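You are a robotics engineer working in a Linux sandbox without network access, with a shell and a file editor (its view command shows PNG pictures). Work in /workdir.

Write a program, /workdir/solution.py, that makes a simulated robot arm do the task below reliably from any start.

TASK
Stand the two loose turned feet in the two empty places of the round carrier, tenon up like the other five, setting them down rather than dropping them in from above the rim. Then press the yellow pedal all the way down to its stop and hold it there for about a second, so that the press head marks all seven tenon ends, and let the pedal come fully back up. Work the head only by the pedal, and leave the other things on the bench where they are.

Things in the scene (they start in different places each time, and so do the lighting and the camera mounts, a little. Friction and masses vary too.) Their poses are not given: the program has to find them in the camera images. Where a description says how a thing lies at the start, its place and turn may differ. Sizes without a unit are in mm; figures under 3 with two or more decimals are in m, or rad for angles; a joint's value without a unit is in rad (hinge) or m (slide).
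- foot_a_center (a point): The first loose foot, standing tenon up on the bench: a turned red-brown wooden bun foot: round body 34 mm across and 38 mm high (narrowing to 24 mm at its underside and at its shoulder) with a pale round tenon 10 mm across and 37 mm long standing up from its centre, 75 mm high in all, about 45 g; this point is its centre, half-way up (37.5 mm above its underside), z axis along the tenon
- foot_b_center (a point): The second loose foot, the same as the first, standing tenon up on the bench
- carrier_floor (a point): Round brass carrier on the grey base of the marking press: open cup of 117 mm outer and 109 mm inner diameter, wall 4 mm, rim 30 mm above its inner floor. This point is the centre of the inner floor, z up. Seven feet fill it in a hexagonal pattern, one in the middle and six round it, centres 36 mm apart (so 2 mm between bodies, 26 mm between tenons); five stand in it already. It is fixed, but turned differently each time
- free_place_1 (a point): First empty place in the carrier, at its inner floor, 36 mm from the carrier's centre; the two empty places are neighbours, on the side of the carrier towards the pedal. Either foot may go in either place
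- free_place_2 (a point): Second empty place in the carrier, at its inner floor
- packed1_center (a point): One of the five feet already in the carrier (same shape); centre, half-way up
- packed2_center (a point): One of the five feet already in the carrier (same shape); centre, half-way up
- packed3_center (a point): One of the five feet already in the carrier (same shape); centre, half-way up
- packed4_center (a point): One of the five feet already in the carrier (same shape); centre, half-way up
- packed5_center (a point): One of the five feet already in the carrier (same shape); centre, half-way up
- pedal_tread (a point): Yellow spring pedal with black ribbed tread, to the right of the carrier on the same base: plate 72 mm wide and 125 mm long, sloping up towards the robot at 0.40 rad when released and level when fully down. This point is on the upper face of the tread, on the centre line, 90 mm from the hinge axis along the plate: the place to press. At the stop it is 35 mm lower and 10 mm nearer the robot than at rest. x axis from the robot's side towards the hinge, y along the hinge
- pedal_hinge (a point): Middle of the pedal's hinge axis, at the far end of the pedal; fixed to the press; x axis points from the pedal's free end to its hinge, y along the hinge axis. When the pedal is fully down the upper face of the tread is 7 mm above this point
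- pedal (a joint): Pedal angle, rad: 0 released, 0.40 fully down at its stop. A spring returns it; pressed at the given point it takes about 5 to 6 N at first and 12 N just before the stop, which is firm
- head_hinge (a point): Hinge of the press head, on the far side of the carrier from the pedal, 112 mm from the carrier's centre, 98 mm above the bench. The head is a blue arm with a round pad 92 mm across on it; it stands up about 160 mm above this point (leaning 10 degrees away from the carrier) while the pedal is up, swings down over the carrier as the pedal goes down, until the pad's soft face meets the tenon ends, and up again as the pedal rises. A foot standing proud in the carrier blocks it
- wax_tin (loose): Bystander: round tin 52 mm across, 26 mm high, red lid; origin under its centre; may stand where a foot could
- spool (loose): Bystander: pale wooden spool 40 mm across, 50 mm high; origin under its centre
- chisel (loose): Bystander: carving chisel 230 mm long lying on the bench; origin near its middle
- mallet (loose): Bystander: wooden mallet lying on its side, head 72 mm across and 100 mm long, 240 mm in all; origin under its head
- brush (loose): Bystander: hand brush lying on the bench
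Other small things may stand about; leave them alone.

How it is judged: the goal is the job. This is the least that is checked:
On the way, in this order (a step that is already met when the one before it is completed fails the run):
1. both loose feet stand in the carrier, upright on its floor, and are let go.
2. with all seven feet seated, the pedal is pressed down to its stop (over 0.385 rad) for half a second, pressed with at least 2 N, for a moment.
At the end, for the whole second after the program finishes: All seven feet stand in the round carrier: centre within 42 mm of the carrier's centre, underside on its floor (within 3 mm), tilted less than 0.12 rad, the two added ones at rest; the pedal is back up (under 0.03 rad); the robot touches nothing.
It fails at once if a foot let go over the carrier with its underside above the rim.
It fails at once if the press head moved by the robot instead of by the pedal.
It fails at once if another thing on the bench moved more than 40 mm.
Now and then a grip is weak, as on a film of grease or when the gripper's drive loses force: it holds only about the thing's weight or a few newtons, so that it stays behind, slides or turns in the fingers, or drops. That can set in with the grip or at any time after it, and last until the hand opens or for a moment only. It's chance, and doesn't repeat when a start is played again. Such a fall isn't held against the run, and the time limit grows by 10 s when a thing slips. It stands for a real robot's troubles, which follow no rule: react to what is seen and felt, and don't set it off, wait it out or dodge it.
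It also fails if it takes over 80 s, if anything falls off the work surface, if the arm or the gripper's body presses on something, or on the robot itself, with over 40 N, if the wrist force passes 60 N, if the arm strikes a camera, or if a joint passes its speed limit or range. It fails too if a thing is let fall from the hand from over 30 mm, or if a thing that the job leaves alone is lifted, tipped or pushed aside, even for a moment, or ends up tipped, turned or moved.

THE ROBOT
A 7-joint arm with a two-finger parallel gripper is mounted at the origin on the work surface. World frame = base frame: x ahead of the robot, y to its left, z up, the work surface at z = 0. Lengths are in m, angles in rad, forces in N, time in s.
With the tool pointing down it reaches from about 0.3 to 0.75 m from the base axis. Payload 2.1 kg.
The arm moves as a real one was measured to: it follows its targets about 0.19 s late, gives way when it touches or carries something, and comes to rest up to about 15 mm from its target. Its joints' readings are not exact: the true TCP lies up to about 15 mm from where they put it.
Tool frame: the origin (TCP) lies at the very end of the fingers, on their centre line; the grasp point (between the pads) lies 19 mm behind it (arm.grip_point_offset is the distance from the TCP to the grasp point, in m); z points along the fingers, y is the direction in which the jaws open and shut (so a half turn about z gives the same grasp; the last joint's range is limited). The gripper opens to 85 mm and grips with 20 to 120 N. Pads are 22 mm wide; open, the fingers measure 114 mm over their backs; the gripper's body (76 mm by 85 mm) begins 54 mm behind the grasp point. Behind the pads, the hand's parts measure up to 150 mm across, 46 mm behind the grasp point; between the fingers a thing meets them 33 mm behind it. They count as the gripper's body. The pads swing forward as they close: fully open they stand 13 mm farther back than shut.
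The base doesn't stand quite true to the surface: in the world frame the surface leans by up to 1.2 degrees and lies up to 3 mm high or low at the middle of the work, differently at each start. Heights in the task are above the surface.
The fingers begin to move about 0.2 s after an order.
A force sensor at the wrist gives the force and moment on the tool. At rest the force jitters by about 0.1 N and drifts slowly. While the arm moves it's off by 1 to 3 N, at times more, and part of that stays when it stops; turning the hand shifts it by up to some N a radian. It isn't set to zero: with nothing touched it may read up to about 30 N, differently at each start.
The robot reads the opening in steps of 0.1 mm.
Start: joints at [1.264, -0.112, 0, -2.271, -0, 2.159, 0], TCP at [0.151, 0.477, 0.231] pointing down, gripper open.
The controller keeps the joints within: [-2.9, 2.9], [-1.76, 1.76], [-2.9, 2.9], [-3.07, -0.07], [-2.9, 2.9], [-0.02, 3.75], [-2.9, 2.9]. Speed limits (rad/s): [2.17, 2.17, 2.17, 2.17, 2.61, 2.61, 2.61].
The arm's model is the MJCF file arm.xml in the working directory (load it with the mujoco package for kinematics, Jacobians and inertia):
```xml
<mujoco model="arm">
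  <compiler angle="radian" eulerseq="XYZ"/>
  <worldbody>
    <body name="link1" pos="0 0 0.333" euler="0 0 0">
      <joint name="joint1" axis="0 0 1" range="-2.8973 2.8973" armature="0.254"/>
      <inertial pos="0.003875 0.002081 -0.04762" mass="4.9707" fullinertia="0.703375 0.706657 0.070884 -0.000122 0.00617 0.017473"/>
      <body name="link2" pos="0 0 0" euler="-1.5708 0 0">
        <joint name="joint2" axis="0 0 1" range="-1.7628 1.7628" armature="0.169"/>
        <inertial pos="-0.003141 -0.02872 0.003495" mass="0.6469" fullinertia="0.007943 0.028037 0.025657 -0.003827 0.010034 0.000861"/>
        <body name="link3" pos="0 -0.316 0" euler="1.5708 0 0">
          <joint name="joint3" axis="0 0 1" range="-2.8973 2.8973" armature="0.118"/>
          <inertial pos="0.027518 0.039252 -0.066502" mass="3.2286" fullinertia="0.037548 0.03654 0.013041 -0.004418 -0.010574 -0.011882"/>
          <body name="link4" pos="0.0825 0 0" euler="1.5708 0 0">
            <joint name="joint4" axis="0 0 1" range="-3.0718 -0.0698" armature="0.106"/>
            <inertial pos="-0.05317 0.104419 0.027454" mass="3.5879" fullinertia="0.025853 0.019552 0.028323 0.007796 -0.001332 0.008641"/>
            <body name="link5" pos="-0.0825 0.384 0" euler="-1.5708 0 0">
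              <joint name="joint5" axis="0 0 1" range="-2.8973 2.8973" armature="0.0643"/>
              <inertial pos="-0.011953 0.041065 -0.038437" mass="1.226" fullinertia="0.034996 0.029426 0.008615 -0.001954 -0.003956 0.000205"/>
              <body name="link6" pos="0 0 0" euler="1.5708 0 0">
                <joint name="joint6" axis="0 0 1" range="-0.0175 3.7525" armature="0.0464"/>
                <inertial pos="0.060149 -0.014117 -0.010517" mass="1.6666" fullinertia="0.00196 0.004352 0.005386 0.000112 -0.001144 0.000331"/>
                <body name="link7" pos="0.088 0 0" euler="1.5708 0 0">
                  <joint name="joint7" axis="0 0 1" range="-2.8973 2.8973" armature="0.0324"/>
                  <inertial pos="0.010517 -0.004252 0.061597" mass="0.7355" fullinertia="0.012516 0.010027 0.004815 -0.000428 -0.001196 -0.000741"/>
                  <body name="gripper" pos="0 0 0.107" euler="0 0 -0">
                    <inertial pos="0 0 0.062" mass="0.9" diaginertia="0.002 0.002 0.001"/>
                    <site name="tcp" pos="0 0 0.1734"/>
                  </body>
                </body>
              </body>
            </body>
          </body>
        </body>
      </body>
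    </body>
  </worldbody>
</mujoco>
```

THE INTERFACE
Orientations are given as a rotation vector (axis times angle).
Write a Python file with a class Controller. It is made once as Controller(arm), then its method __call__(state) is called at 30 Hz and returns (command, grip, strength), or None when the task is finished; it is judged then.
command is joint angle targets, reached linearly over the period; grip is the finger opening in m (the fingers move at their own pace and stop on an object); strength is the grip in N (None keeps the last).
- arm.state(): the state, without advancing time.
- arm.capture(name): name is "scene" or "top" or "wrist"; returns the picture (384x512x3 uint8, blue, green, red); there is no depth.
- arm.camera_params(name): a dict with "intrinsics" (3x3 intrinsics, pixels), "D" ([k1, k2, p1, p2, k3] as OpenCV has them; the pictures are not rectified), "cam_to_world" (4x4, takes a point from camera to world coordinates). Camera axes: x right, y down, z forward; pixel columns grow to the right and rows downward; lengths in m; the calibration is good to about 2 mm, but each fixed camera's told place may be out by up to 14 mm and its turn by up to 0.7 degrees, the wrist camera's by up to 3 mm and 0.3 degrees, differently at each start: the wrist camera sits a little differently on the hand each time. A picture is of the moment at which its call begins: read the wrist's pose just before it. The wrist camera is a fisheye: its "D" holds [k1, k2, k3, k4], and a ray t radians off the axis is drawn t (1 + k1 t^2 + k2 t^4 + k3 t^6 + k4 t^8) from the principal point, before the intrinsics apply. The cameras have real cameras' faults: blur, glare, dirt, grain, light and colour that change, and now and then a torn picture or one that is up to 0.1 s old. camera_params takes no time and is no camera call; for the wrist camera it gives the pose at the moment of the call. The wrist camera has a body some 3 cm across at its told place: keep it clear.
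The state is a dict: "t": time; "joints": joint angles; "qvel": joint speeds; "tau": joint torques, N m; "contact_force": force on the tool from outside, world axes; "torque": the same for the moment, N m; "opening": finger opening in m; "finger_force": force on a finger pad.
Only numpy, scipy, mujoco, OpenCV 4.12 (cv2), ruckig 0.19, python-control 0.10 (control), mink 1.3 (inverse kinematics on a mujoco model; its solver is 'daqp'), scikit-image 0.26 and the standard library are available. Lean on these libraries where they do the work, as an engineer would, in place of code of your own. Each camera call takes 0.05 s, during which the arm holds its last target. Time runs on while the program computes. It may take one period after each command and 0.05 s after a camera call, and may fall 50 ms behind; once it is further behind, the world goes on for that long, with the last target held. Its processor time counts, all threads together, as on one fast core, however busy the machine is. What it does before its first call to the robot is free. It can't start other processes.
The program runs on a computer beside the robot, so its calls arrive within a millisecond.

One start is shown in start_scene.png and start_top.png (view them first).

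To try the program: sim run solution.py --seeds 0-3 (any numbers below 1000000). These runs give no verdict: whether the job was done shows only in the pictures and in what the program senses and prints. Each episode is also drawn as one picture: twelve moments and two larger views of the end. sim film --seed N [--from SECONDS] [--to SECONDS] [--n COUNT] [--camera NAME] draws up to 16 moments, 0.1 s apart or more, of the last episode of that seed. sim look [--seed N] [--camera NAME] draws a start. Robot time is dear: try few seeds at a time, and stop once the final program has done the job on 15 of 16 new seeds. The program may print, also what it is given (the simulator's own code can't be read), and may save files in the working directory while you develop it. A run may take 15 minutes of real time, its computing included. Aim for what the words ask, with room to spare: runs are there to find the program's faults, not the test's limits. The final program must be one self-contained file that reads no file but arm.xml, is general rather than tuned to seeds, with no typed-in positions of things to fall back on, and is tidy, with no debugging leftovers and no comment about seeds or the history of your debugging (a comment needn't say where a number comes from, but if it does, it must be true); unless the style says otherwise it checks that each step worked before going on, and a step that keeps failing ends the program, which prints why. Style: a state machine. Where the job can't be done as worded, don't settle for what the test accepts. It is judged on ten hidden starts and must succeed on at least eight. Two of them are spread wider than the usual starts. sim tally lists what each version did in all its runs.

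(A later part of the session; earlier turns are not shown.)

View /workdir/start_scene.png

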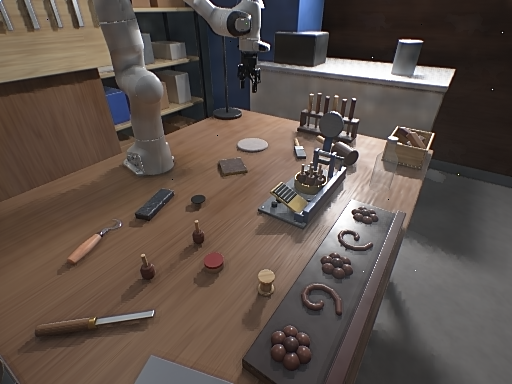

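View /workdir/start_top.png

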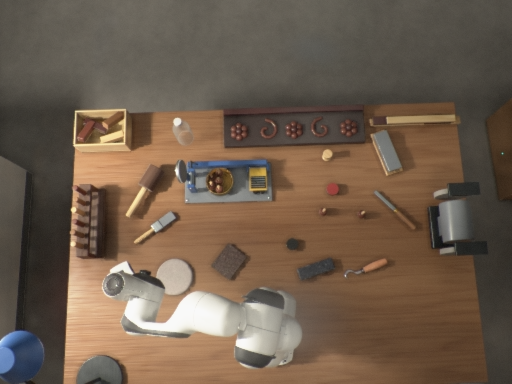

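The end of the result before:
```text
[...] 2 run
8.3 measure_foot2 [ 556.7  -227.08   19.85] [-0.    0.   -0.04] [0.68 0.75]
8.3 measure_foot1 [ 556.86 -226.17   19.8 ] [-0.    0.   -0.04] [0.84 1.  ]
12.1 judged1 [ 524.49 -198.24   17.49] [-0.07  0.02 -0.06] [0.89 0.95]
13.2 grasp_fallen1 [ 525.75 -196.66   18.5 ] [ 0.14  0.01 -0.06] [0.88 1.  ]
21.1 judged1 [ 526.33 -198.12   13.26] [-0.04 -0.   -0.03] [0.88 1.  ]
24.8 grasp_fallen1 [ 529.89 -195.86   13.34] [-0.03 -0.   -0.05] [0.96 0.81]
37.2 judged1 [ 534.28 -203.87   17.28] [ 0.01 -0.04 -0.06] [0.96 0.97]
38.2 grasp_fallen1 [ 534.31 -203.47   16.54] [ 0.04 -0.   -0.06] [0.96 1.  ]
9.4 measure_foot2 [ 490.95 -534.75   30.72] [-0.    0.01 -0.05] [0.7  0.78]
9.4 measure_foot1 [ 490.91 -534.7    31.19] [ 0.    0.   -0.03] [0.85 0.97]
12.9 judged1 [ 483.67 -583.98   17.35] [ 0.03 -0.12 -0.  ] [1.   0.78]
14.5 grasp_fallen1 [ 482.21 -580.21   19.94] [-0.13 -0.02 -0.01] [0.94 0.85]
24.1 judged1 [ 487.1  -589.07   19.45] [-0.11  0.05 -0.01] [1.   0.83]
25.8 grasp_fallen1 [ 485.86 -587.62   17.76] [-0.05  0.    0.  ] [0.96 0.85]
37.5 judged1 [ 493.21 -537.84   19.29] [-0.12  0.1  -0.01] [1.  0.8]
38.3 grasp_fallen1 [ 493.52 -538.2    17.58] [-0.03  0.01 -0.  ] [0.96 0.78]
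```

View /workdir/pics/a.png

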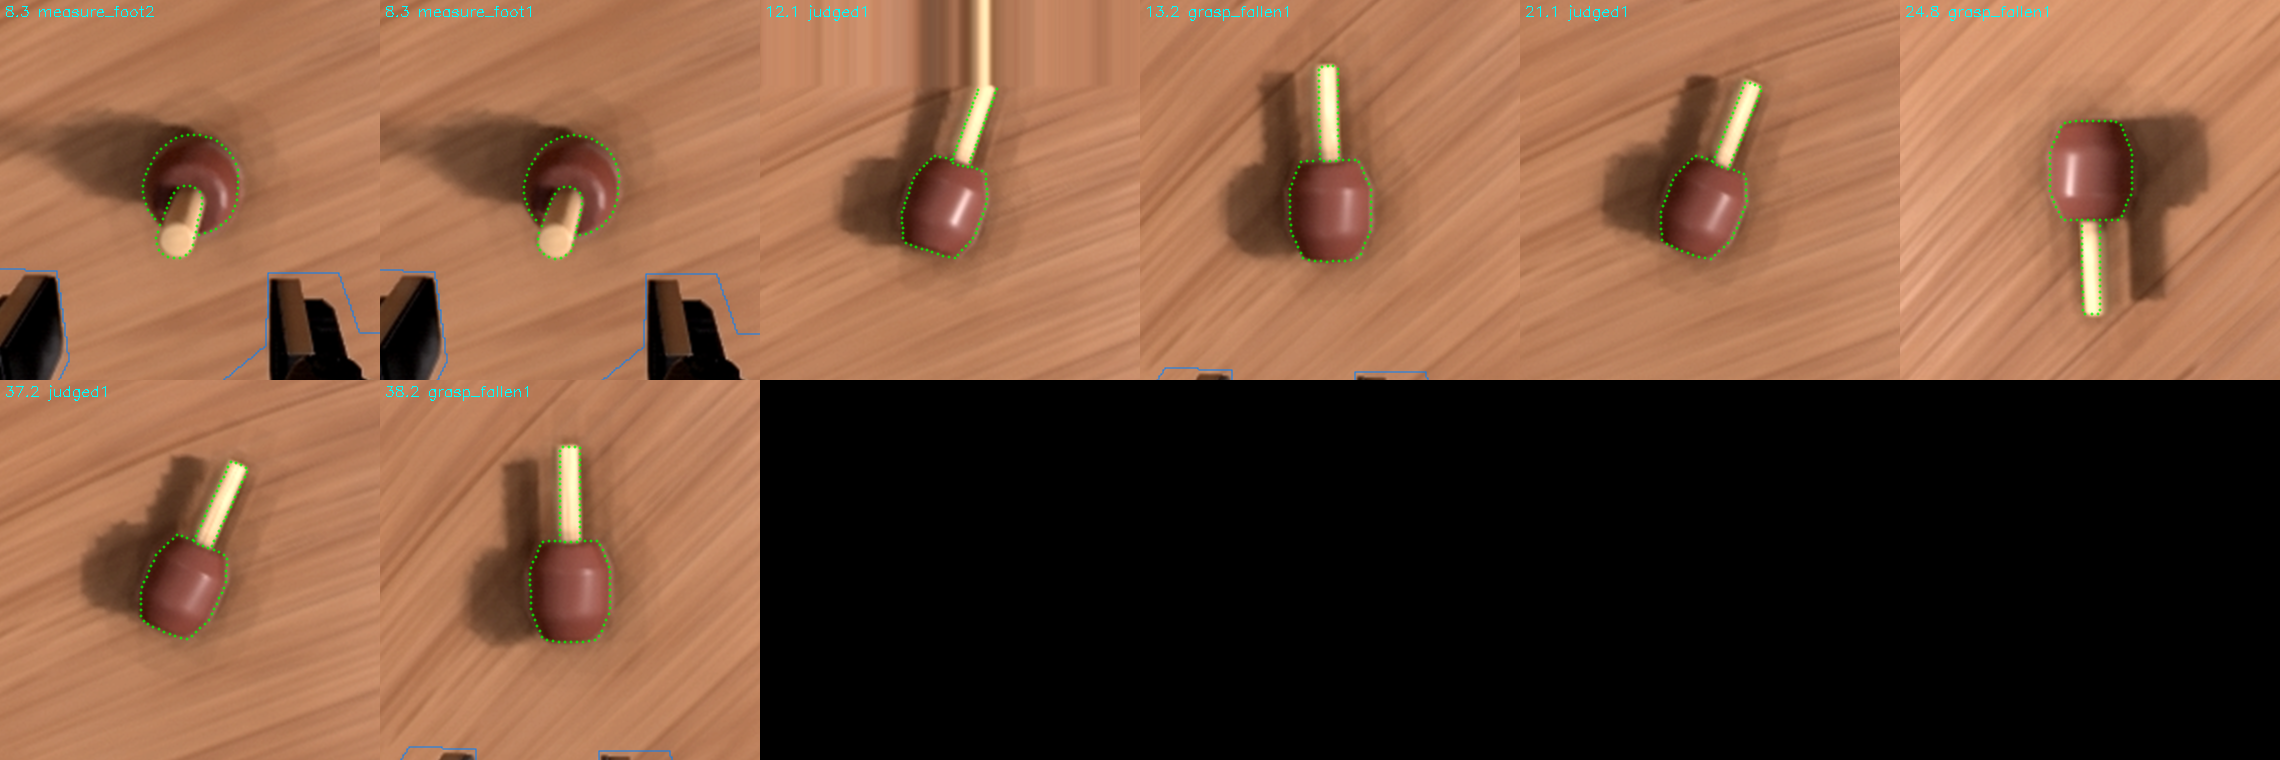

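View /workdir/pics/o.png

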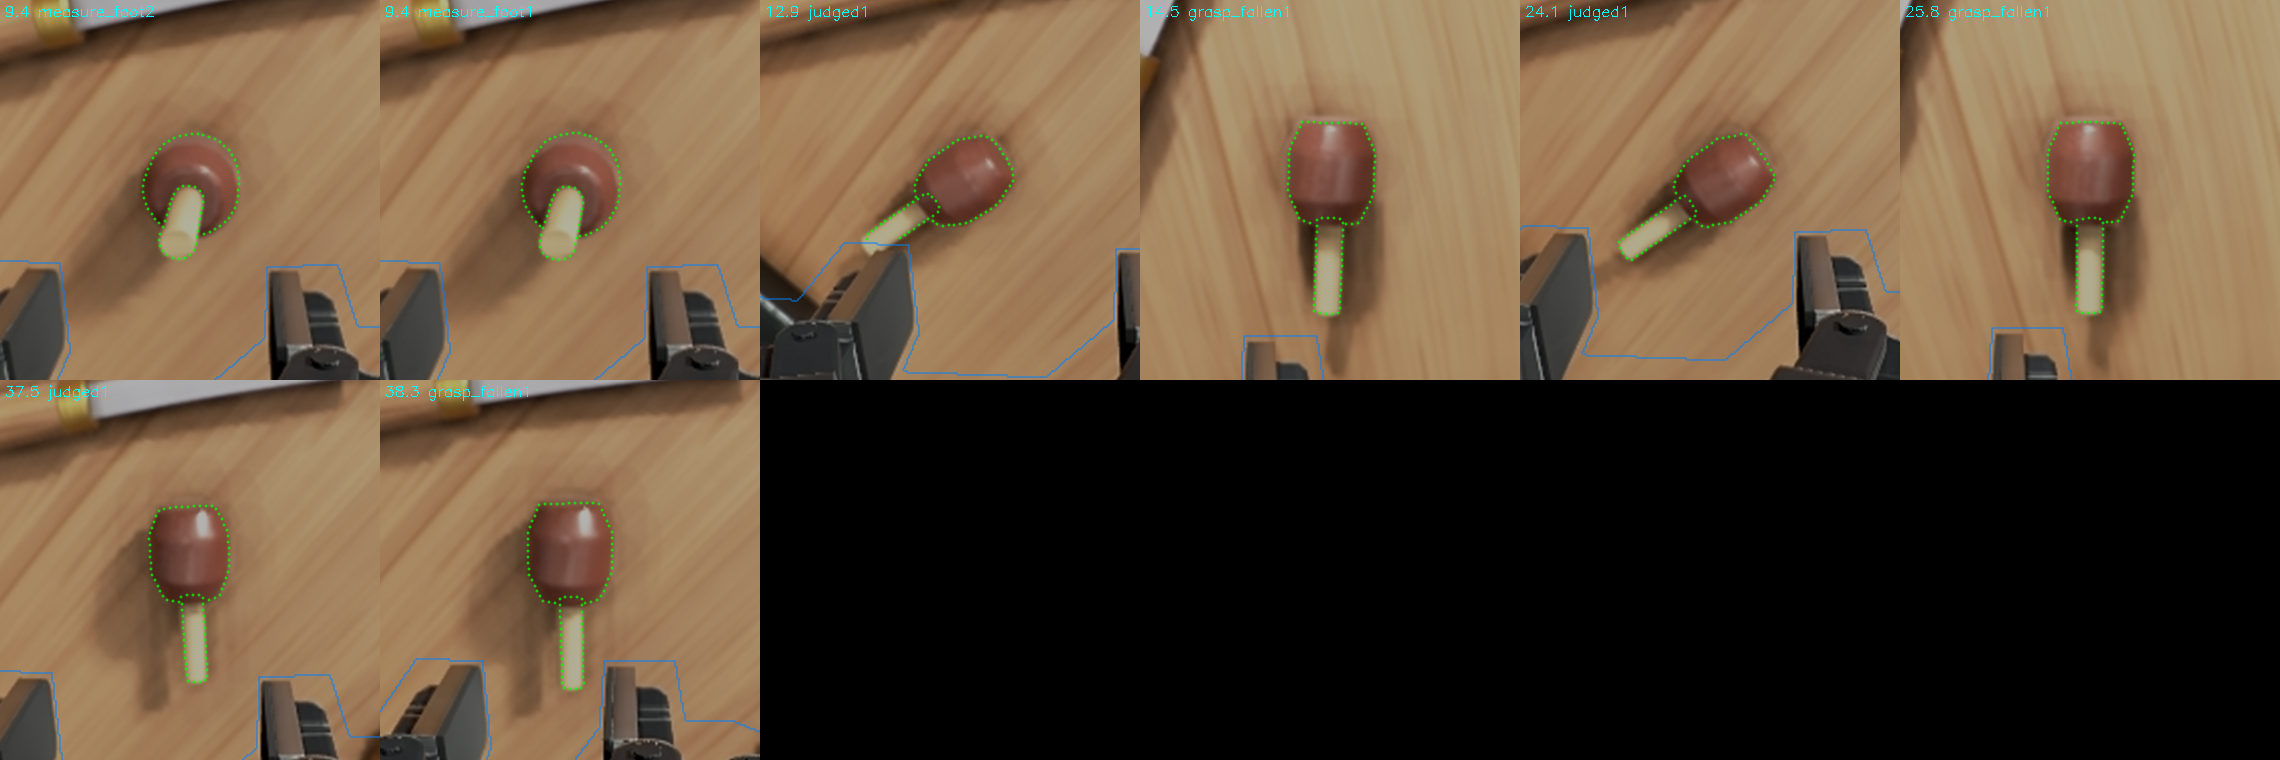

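```bash
cd /workdir; python dev/show.py -1 11 56 >/dev/null; python - <<'E'
import pickle,glob,numpy as np
np.set_printoptions(precision=2,suppress=True,linewidth=170)
L=pickle.load(open(sorted(glob.glob('data/r_*'))[-1],'rb'))['log']
v=np.array([l[0]['qvel'] for l in L]);t=np.array([l[0]['t'] for l in L])
for i in np.where(np.abs(v).max(1)>1.7)[0][::4]:print(t[i],v[i],L[i][0]['joints'])
for T in(17,30,42,49):print(T,L[np.argmax(t>T)][0]['joints'])
L=pickle.load(open(sorted(glob.glob('data/r_*'))[-2],'rb'))['log']
for l in L:
    if 18.3<l[0]['t']<20.3:print('%.2f'%l[0]['t'],l[0]['finger_force'],l[0]['opening']*1e3,l[3][2]*1e3,l[0]['contact_force'])
E
sim film --seed 5 --from 39 --to 52 --n 12
```

View /workdir/pics/plot.png

```text
27.6583 [ 0.25  0.08  0.   -0.28 -0.36  0.91  1.76] [-0.24 -0.02 -0.   -2.64  0.72  3.08 -0.85]
27.7917 [-0.69 -0.    0.06 -0.53 -2.04  0.8   2.47] [-0.25 -0.01  0.   -2.7   0.54  3.19 -0.58]
27.925 [-1.02  0.17 -0.15  0.85 -2.47 -0.56  1.9 ] [-0.42  0.01  0.01 -2.66  0.24  3.21 -0.27]
28.0583 [ 0.01  0.    0.02  0.44 -2.36 -0.68  2.04] [-0.46  0.02 -0.01 -2.57 -0.08  3.12 -0.01]
28.1917 [ 0.28 -0.09  0.08  0.   -2.31 -0.43  2.23] [-0.44  0.01 -0.   -2.54 -0.4   3.04  0.28]
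28.325 [ 0.26 -0.05  0.   -0.04 -2.3  -0.35  2.28] [-0.4   0.   -0.   -2.55 -0.7   2.99  0.58]
28.4583 [ 0.12 -0.01  0.   -0.03 -2.3  -0.21  2.26] [-0.37 -0.   -0.   -2.55 -1.01  2.95  0.88]
28.5917 [-0.03  0.01 -0.    0.   -1.62 -0.09  2.34] [-0.37 -0.   -0.   -2.56 -1.3   2.93  1.19]
28.725 [-0.02  0.02 -0.    0.06 -0.33 -0.03  2.07] [-0.37  0.   -0.   -2.55 -1.41  2.93  1.48]
34.8583 [-0.05 -0.89 -0.   -0.46  1.75  0.08 -1.89] [-0.37  0.13 -0.   -2.48 -1.74  2.92  2.04]
35.525 [ 0.11 -0.03 -0.   -0.07  2.12 -0.1  -2.02] [-0.37 -0.01 -0.   -2.56 -1.14  2.92  1.44]
35.6583 [ 0.23  0.05  0.    0.2   2.26 -0.54 -2.13] [-0.34 -0.01 -0.   -2.55 -0.84  2.88  1.16]
35.7917 [ 0.13  0.19 -0.    0.52  2.27 -0.98 -2.1 ] [-0.32  0.01 -0.   -2.5  -0.54  2.77  0.88]
39.175 [-0.04 -0.41  0.01 -0.88 -1.72  1.09  1.66] [-0.35  0.11 -0.   -2.38 -0.32  2.73  0.72]
39.3083 [-0.14 -0.26 -0.   -0.49 -2.31  0.65  2.23] [-0.36  0.06 -0.   -2.47 -0.61  2.85  1.  ]
39.4417 [-0.03 -0.13  0.   -0.13 -2.31  0.13  2.22] [-0.37  0.04 -0.   -2.51 -0.91  2.9   1.29]
39.575 [ 0.03 -0.06  0.   -0.07 -1.98  0.    1.85] [-0.37  0.02 -0.   -2.52 -1.22  2.9   1.58]
44.375 [ 0.17  0.07 -0.    0.24  2.25 -0.53 -2.08] [-0.33 -0.06 -0.   -2.54 -0.76  2.83  1.12]
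44.5083 [ 0.09  0.2  -0.    0.53  1.94 -0.92 -1.75] [-0.31 -0.04 -0.   -2.49 -0.47  2.73  0.86]
17 [-0.33  0.37 -0.   -2.32 -0.04  2.7   0.41]
30 [-0.35  0.3  -0.   -2.4  -2.03  2.89  2.37]
42 [-0.35  0.38 -0.   -2.35 -2.06  2.86  2.43]
49 [-0.67  1.08 -0.   -1.03  0.63  1.29  0.63]
18.33 58.369558453559875 7.735 44.6182300942243 [-17.53  -0.69  -9.6 ]
18.37 58.36996078491211 7.735 51.16638772055748 [-18.07  -1.07  -8.95]
18.40 58.37033271789551 7.735 58.20199048464614 [-19.31  -0.87  -6.89]
18.43 58.37054908275604 7.735 65.59719546485934 [-19.05   0.23  -6.37]
18.47 58.37123394012451 7.735 73.22488683039546 [-18.91   0.03  -6.64]
18.50 58.371663093566895 7.735 81.00164608981544 [-18.5    0.29  -7.27]
18.53 58.37225139141083 7.735 88.88620016334376 [-17.42  -0.7   -6.86]
18.57 58.372469544410706 7.735 96.78616584027799 [-19.48   0.26  -7.28]
18.60 58.37274670600891 7.735 104.56159099922588 [-19.04   0.34  -6.15]
18.63 58.37287187576294 7.735 112.0976289043119 [-18.15   0.67  -5.48]
18.67 58.373231291770935 7.735 119.28518309726388 [-19.01   1.47  -6.41]
18.70 58.39515924453735 7.735 126.02660287573003 [-18.81   0.19  -5.38]
18.73 58.38070571422577 7.735 132.25489962098123 [-17.35  -0.57  -5.78]
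18.77 23.701756596565247 8.806 137.90951642034034 [-17.99   0.04  -5.85]
18.80 7.874605357646942 9.520000000000001 142.98933742006838 [-18.39  -0.96  -6.27]
18.83 58.53026032447815 7.735 147.43935882627187 [-17.38  -0.21  -6.66]
18.87 58.4517377614975 7.735 151.10807810502922 [-18.03  -0.4   -5.49]
18.90 58.44982981681824 7.735 154.01965924511424 [-18.52  -1.13  -4.98]
18.93 58.45450043678284 7.735 156.1622214767615 [-17.94  -0.07  -5.49]
18.97 58.45750451087952 7.735 157.69201928858533 [-17.77  -0.48  -5.73]
19.00 58.458759784698486 7.735 158.75521928085809 [-17.97  -0.    -5.85]
19.03 58.46031725406647 7.735 159.48651445399028 [-18.04  -0.03  -6.13]
19.07 58.461445569992065 7.735 159.96776299801857 [-18.    -0.06  -6.52]
19.10 58.462530970573425 7.735 160.26070812952284 [-17.75  -0.27  -6.54]
19.13 58.463380336761475 7.735 160.38718418855345 [-18.01  -0.21  -7.02]
19.17 58.46430480480194 7.735 160.39989109445932 [-17.95  -0.21  -6.94]
19.20 58.46604108810425 7.735 160.2066789862172 [-17.87  -0.62  -6.24]
19.23 58.46538305282593 7.735 159.5817430895845 [-18.23   0.07  -5.41]
19.27 58.46535623073578 7.735 158.07317037003406 [-18.04  -0.7   -5.41]
19.30 58.46546709537506 7.735 155.4100004570346 [-17.    -0.97  -4.58]
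19.33 58.46571743488312 7.735 151.41062466927423 [-17.78  -1.27  -3.41]
19.37 58.466132283210754 7.735 145.99495908268014 [-18.6   -0.29  -3.9 ]
19.40 58.46657037734985 7.735 139.19069578667168 [-19.02  -0.2   -4.62]
19.43 58.46717834472656 7.735 131.12383653964142 [-19.7    0.22  -5.72]
19.47 58.46770763397217 7.735 122.0179571077814 [-18.73  -0.13  -6.42]
19.50 58.468610644340515 7.735 112.16281222136834 [-18.5   -1.24  -5.96]
19.53 58.469510078430176 7.735 101.90168242961988 [-18.78  -0.28  -6.67]
19.57 58.470189571380615 7.735 91.60491843374801 [-19.02  -0.68  -7.25]
19.60 58.47101032733917 7.735 81.64511645300007 [-18.75  -1.62  -6.55]
19.63 58.471630811691284 7.735 72.37256627842278 [-17.71  -1.18  -6.78]
19.67 58.47215294837952 7.735 64.09755758402908 [-17.73  -0.2   -7.41]
19.70 58.47262501716614 7.735 57.04711821459266 [-18.23  -1.88  -8.75]
19.73 58.47306311130524 7.735 51.36759214641062 [-19.09  -0.89  -9.59]
19.77 58.4733921289444 7.735 47.12059756469483 [-18.87   0.09  -9.11]
19.80 58.473654985427856 7.735 44.29881050686965 [-18.82   0.38  -8.62]
19.83 58.47351551055908 7.735 42.75601703147558 [-18.19  -0.23  -7.75]
19.87 58.473089933395386 7.735 42.20640023761366 [-18.03  -0.25  -7.44]
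19.90 58.47193121910095 7.735 42.18293032106288 [-17.83  -0.23  -6.15]
19.93 58.47089231014252 7.735 42.30841979192679 [-17.75  -0.3   -6.08]
19.97 58.471537828445435 7.735 42.27963300451126 [-18.17  -0.03  -6.35]
20.00 58.47201883792877 7.735 42.19326176220425 [-18.02  -0.    -6.25]
20.03 58.471789956092834 7.735 41.9609760299621 [-17.69  -0.04  -6.1 ]
20.07 58.47194015979767 7.735 41.548161251427715 [-17.94  -0.17  -5.96]
20.10 58.472058176994324 7.735 40.90814471635021 [-17.92   0.05  -6.35]
20.13 58.47198307514191 7.735 40.060818820440076 [-17.86   0.33  -6.29]
20.17 58.47186505794525 7.735 39.02515087823657 [-17.39   0.07  -5.55]
20.20 58.47172558307648 7.735 37.79279897152499 [-17.61  -0.23  -5.74]
20.23 58.47180783748627 7.735 36.43672107447349 [-17.59   0.44  -6.03]
20.27 58.472660779953 7.735 35.00721445460322 [-17.28  -0.1   -6.49]
picture: /workdir/pics/part_2_5.png
```

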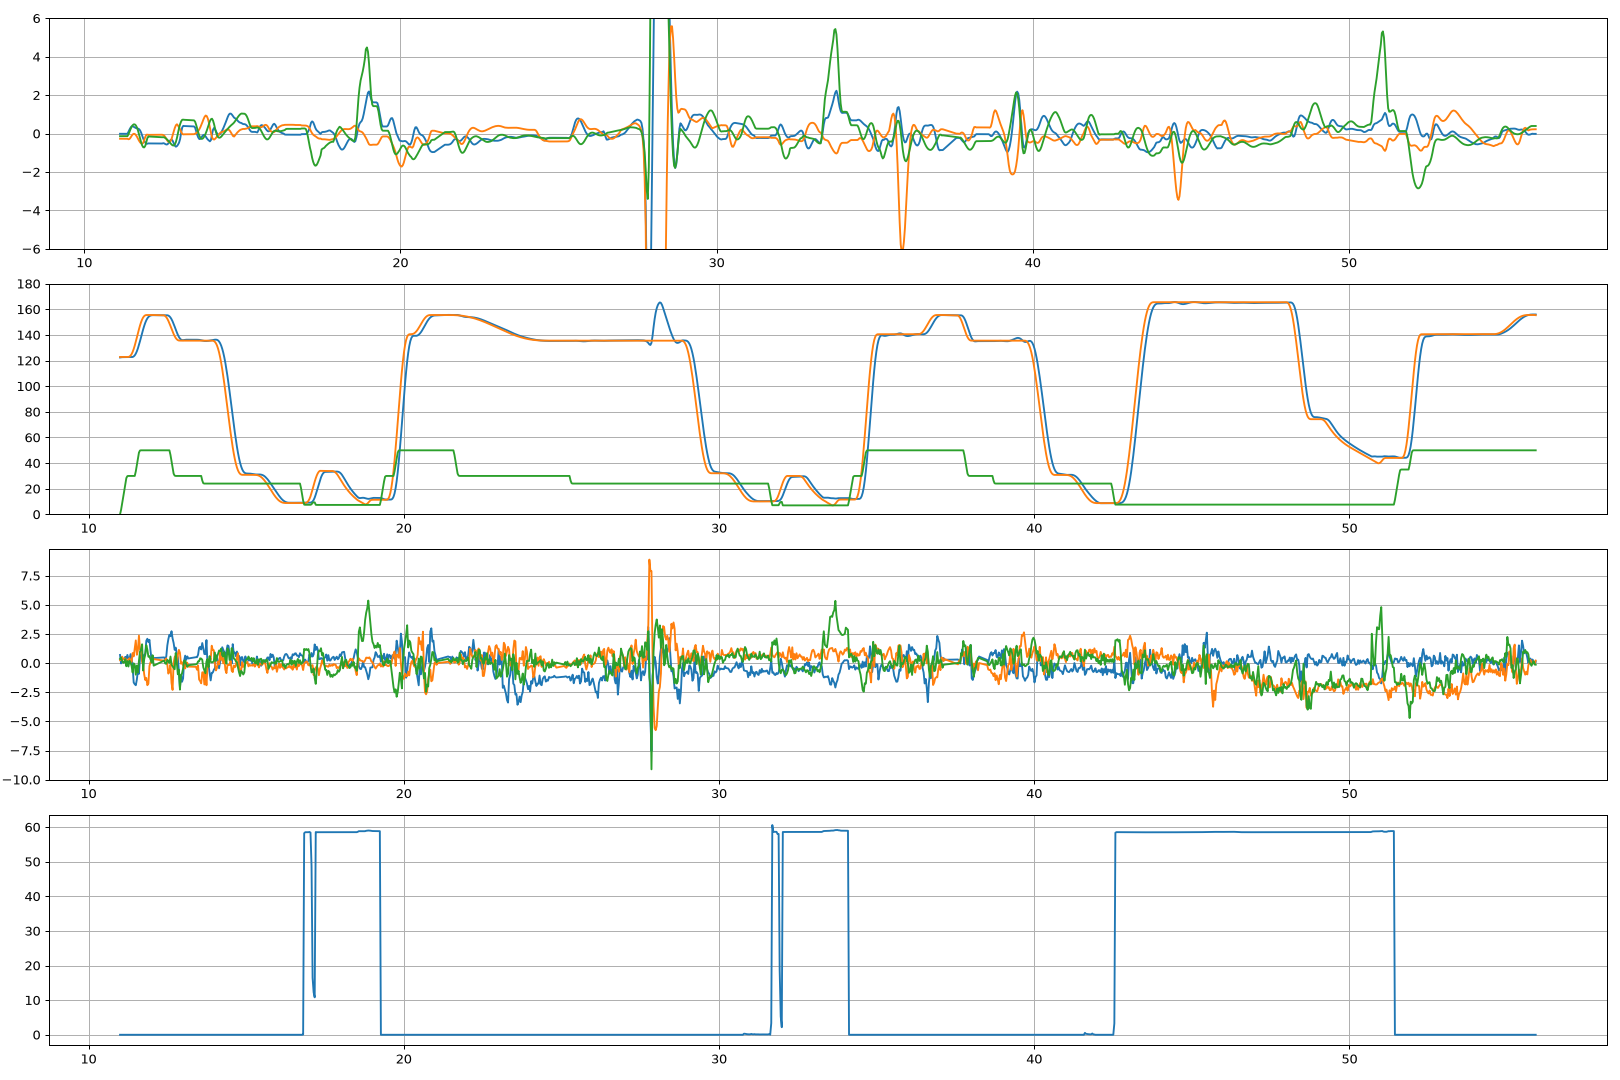

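View /workdir/pics/part_2_5.png

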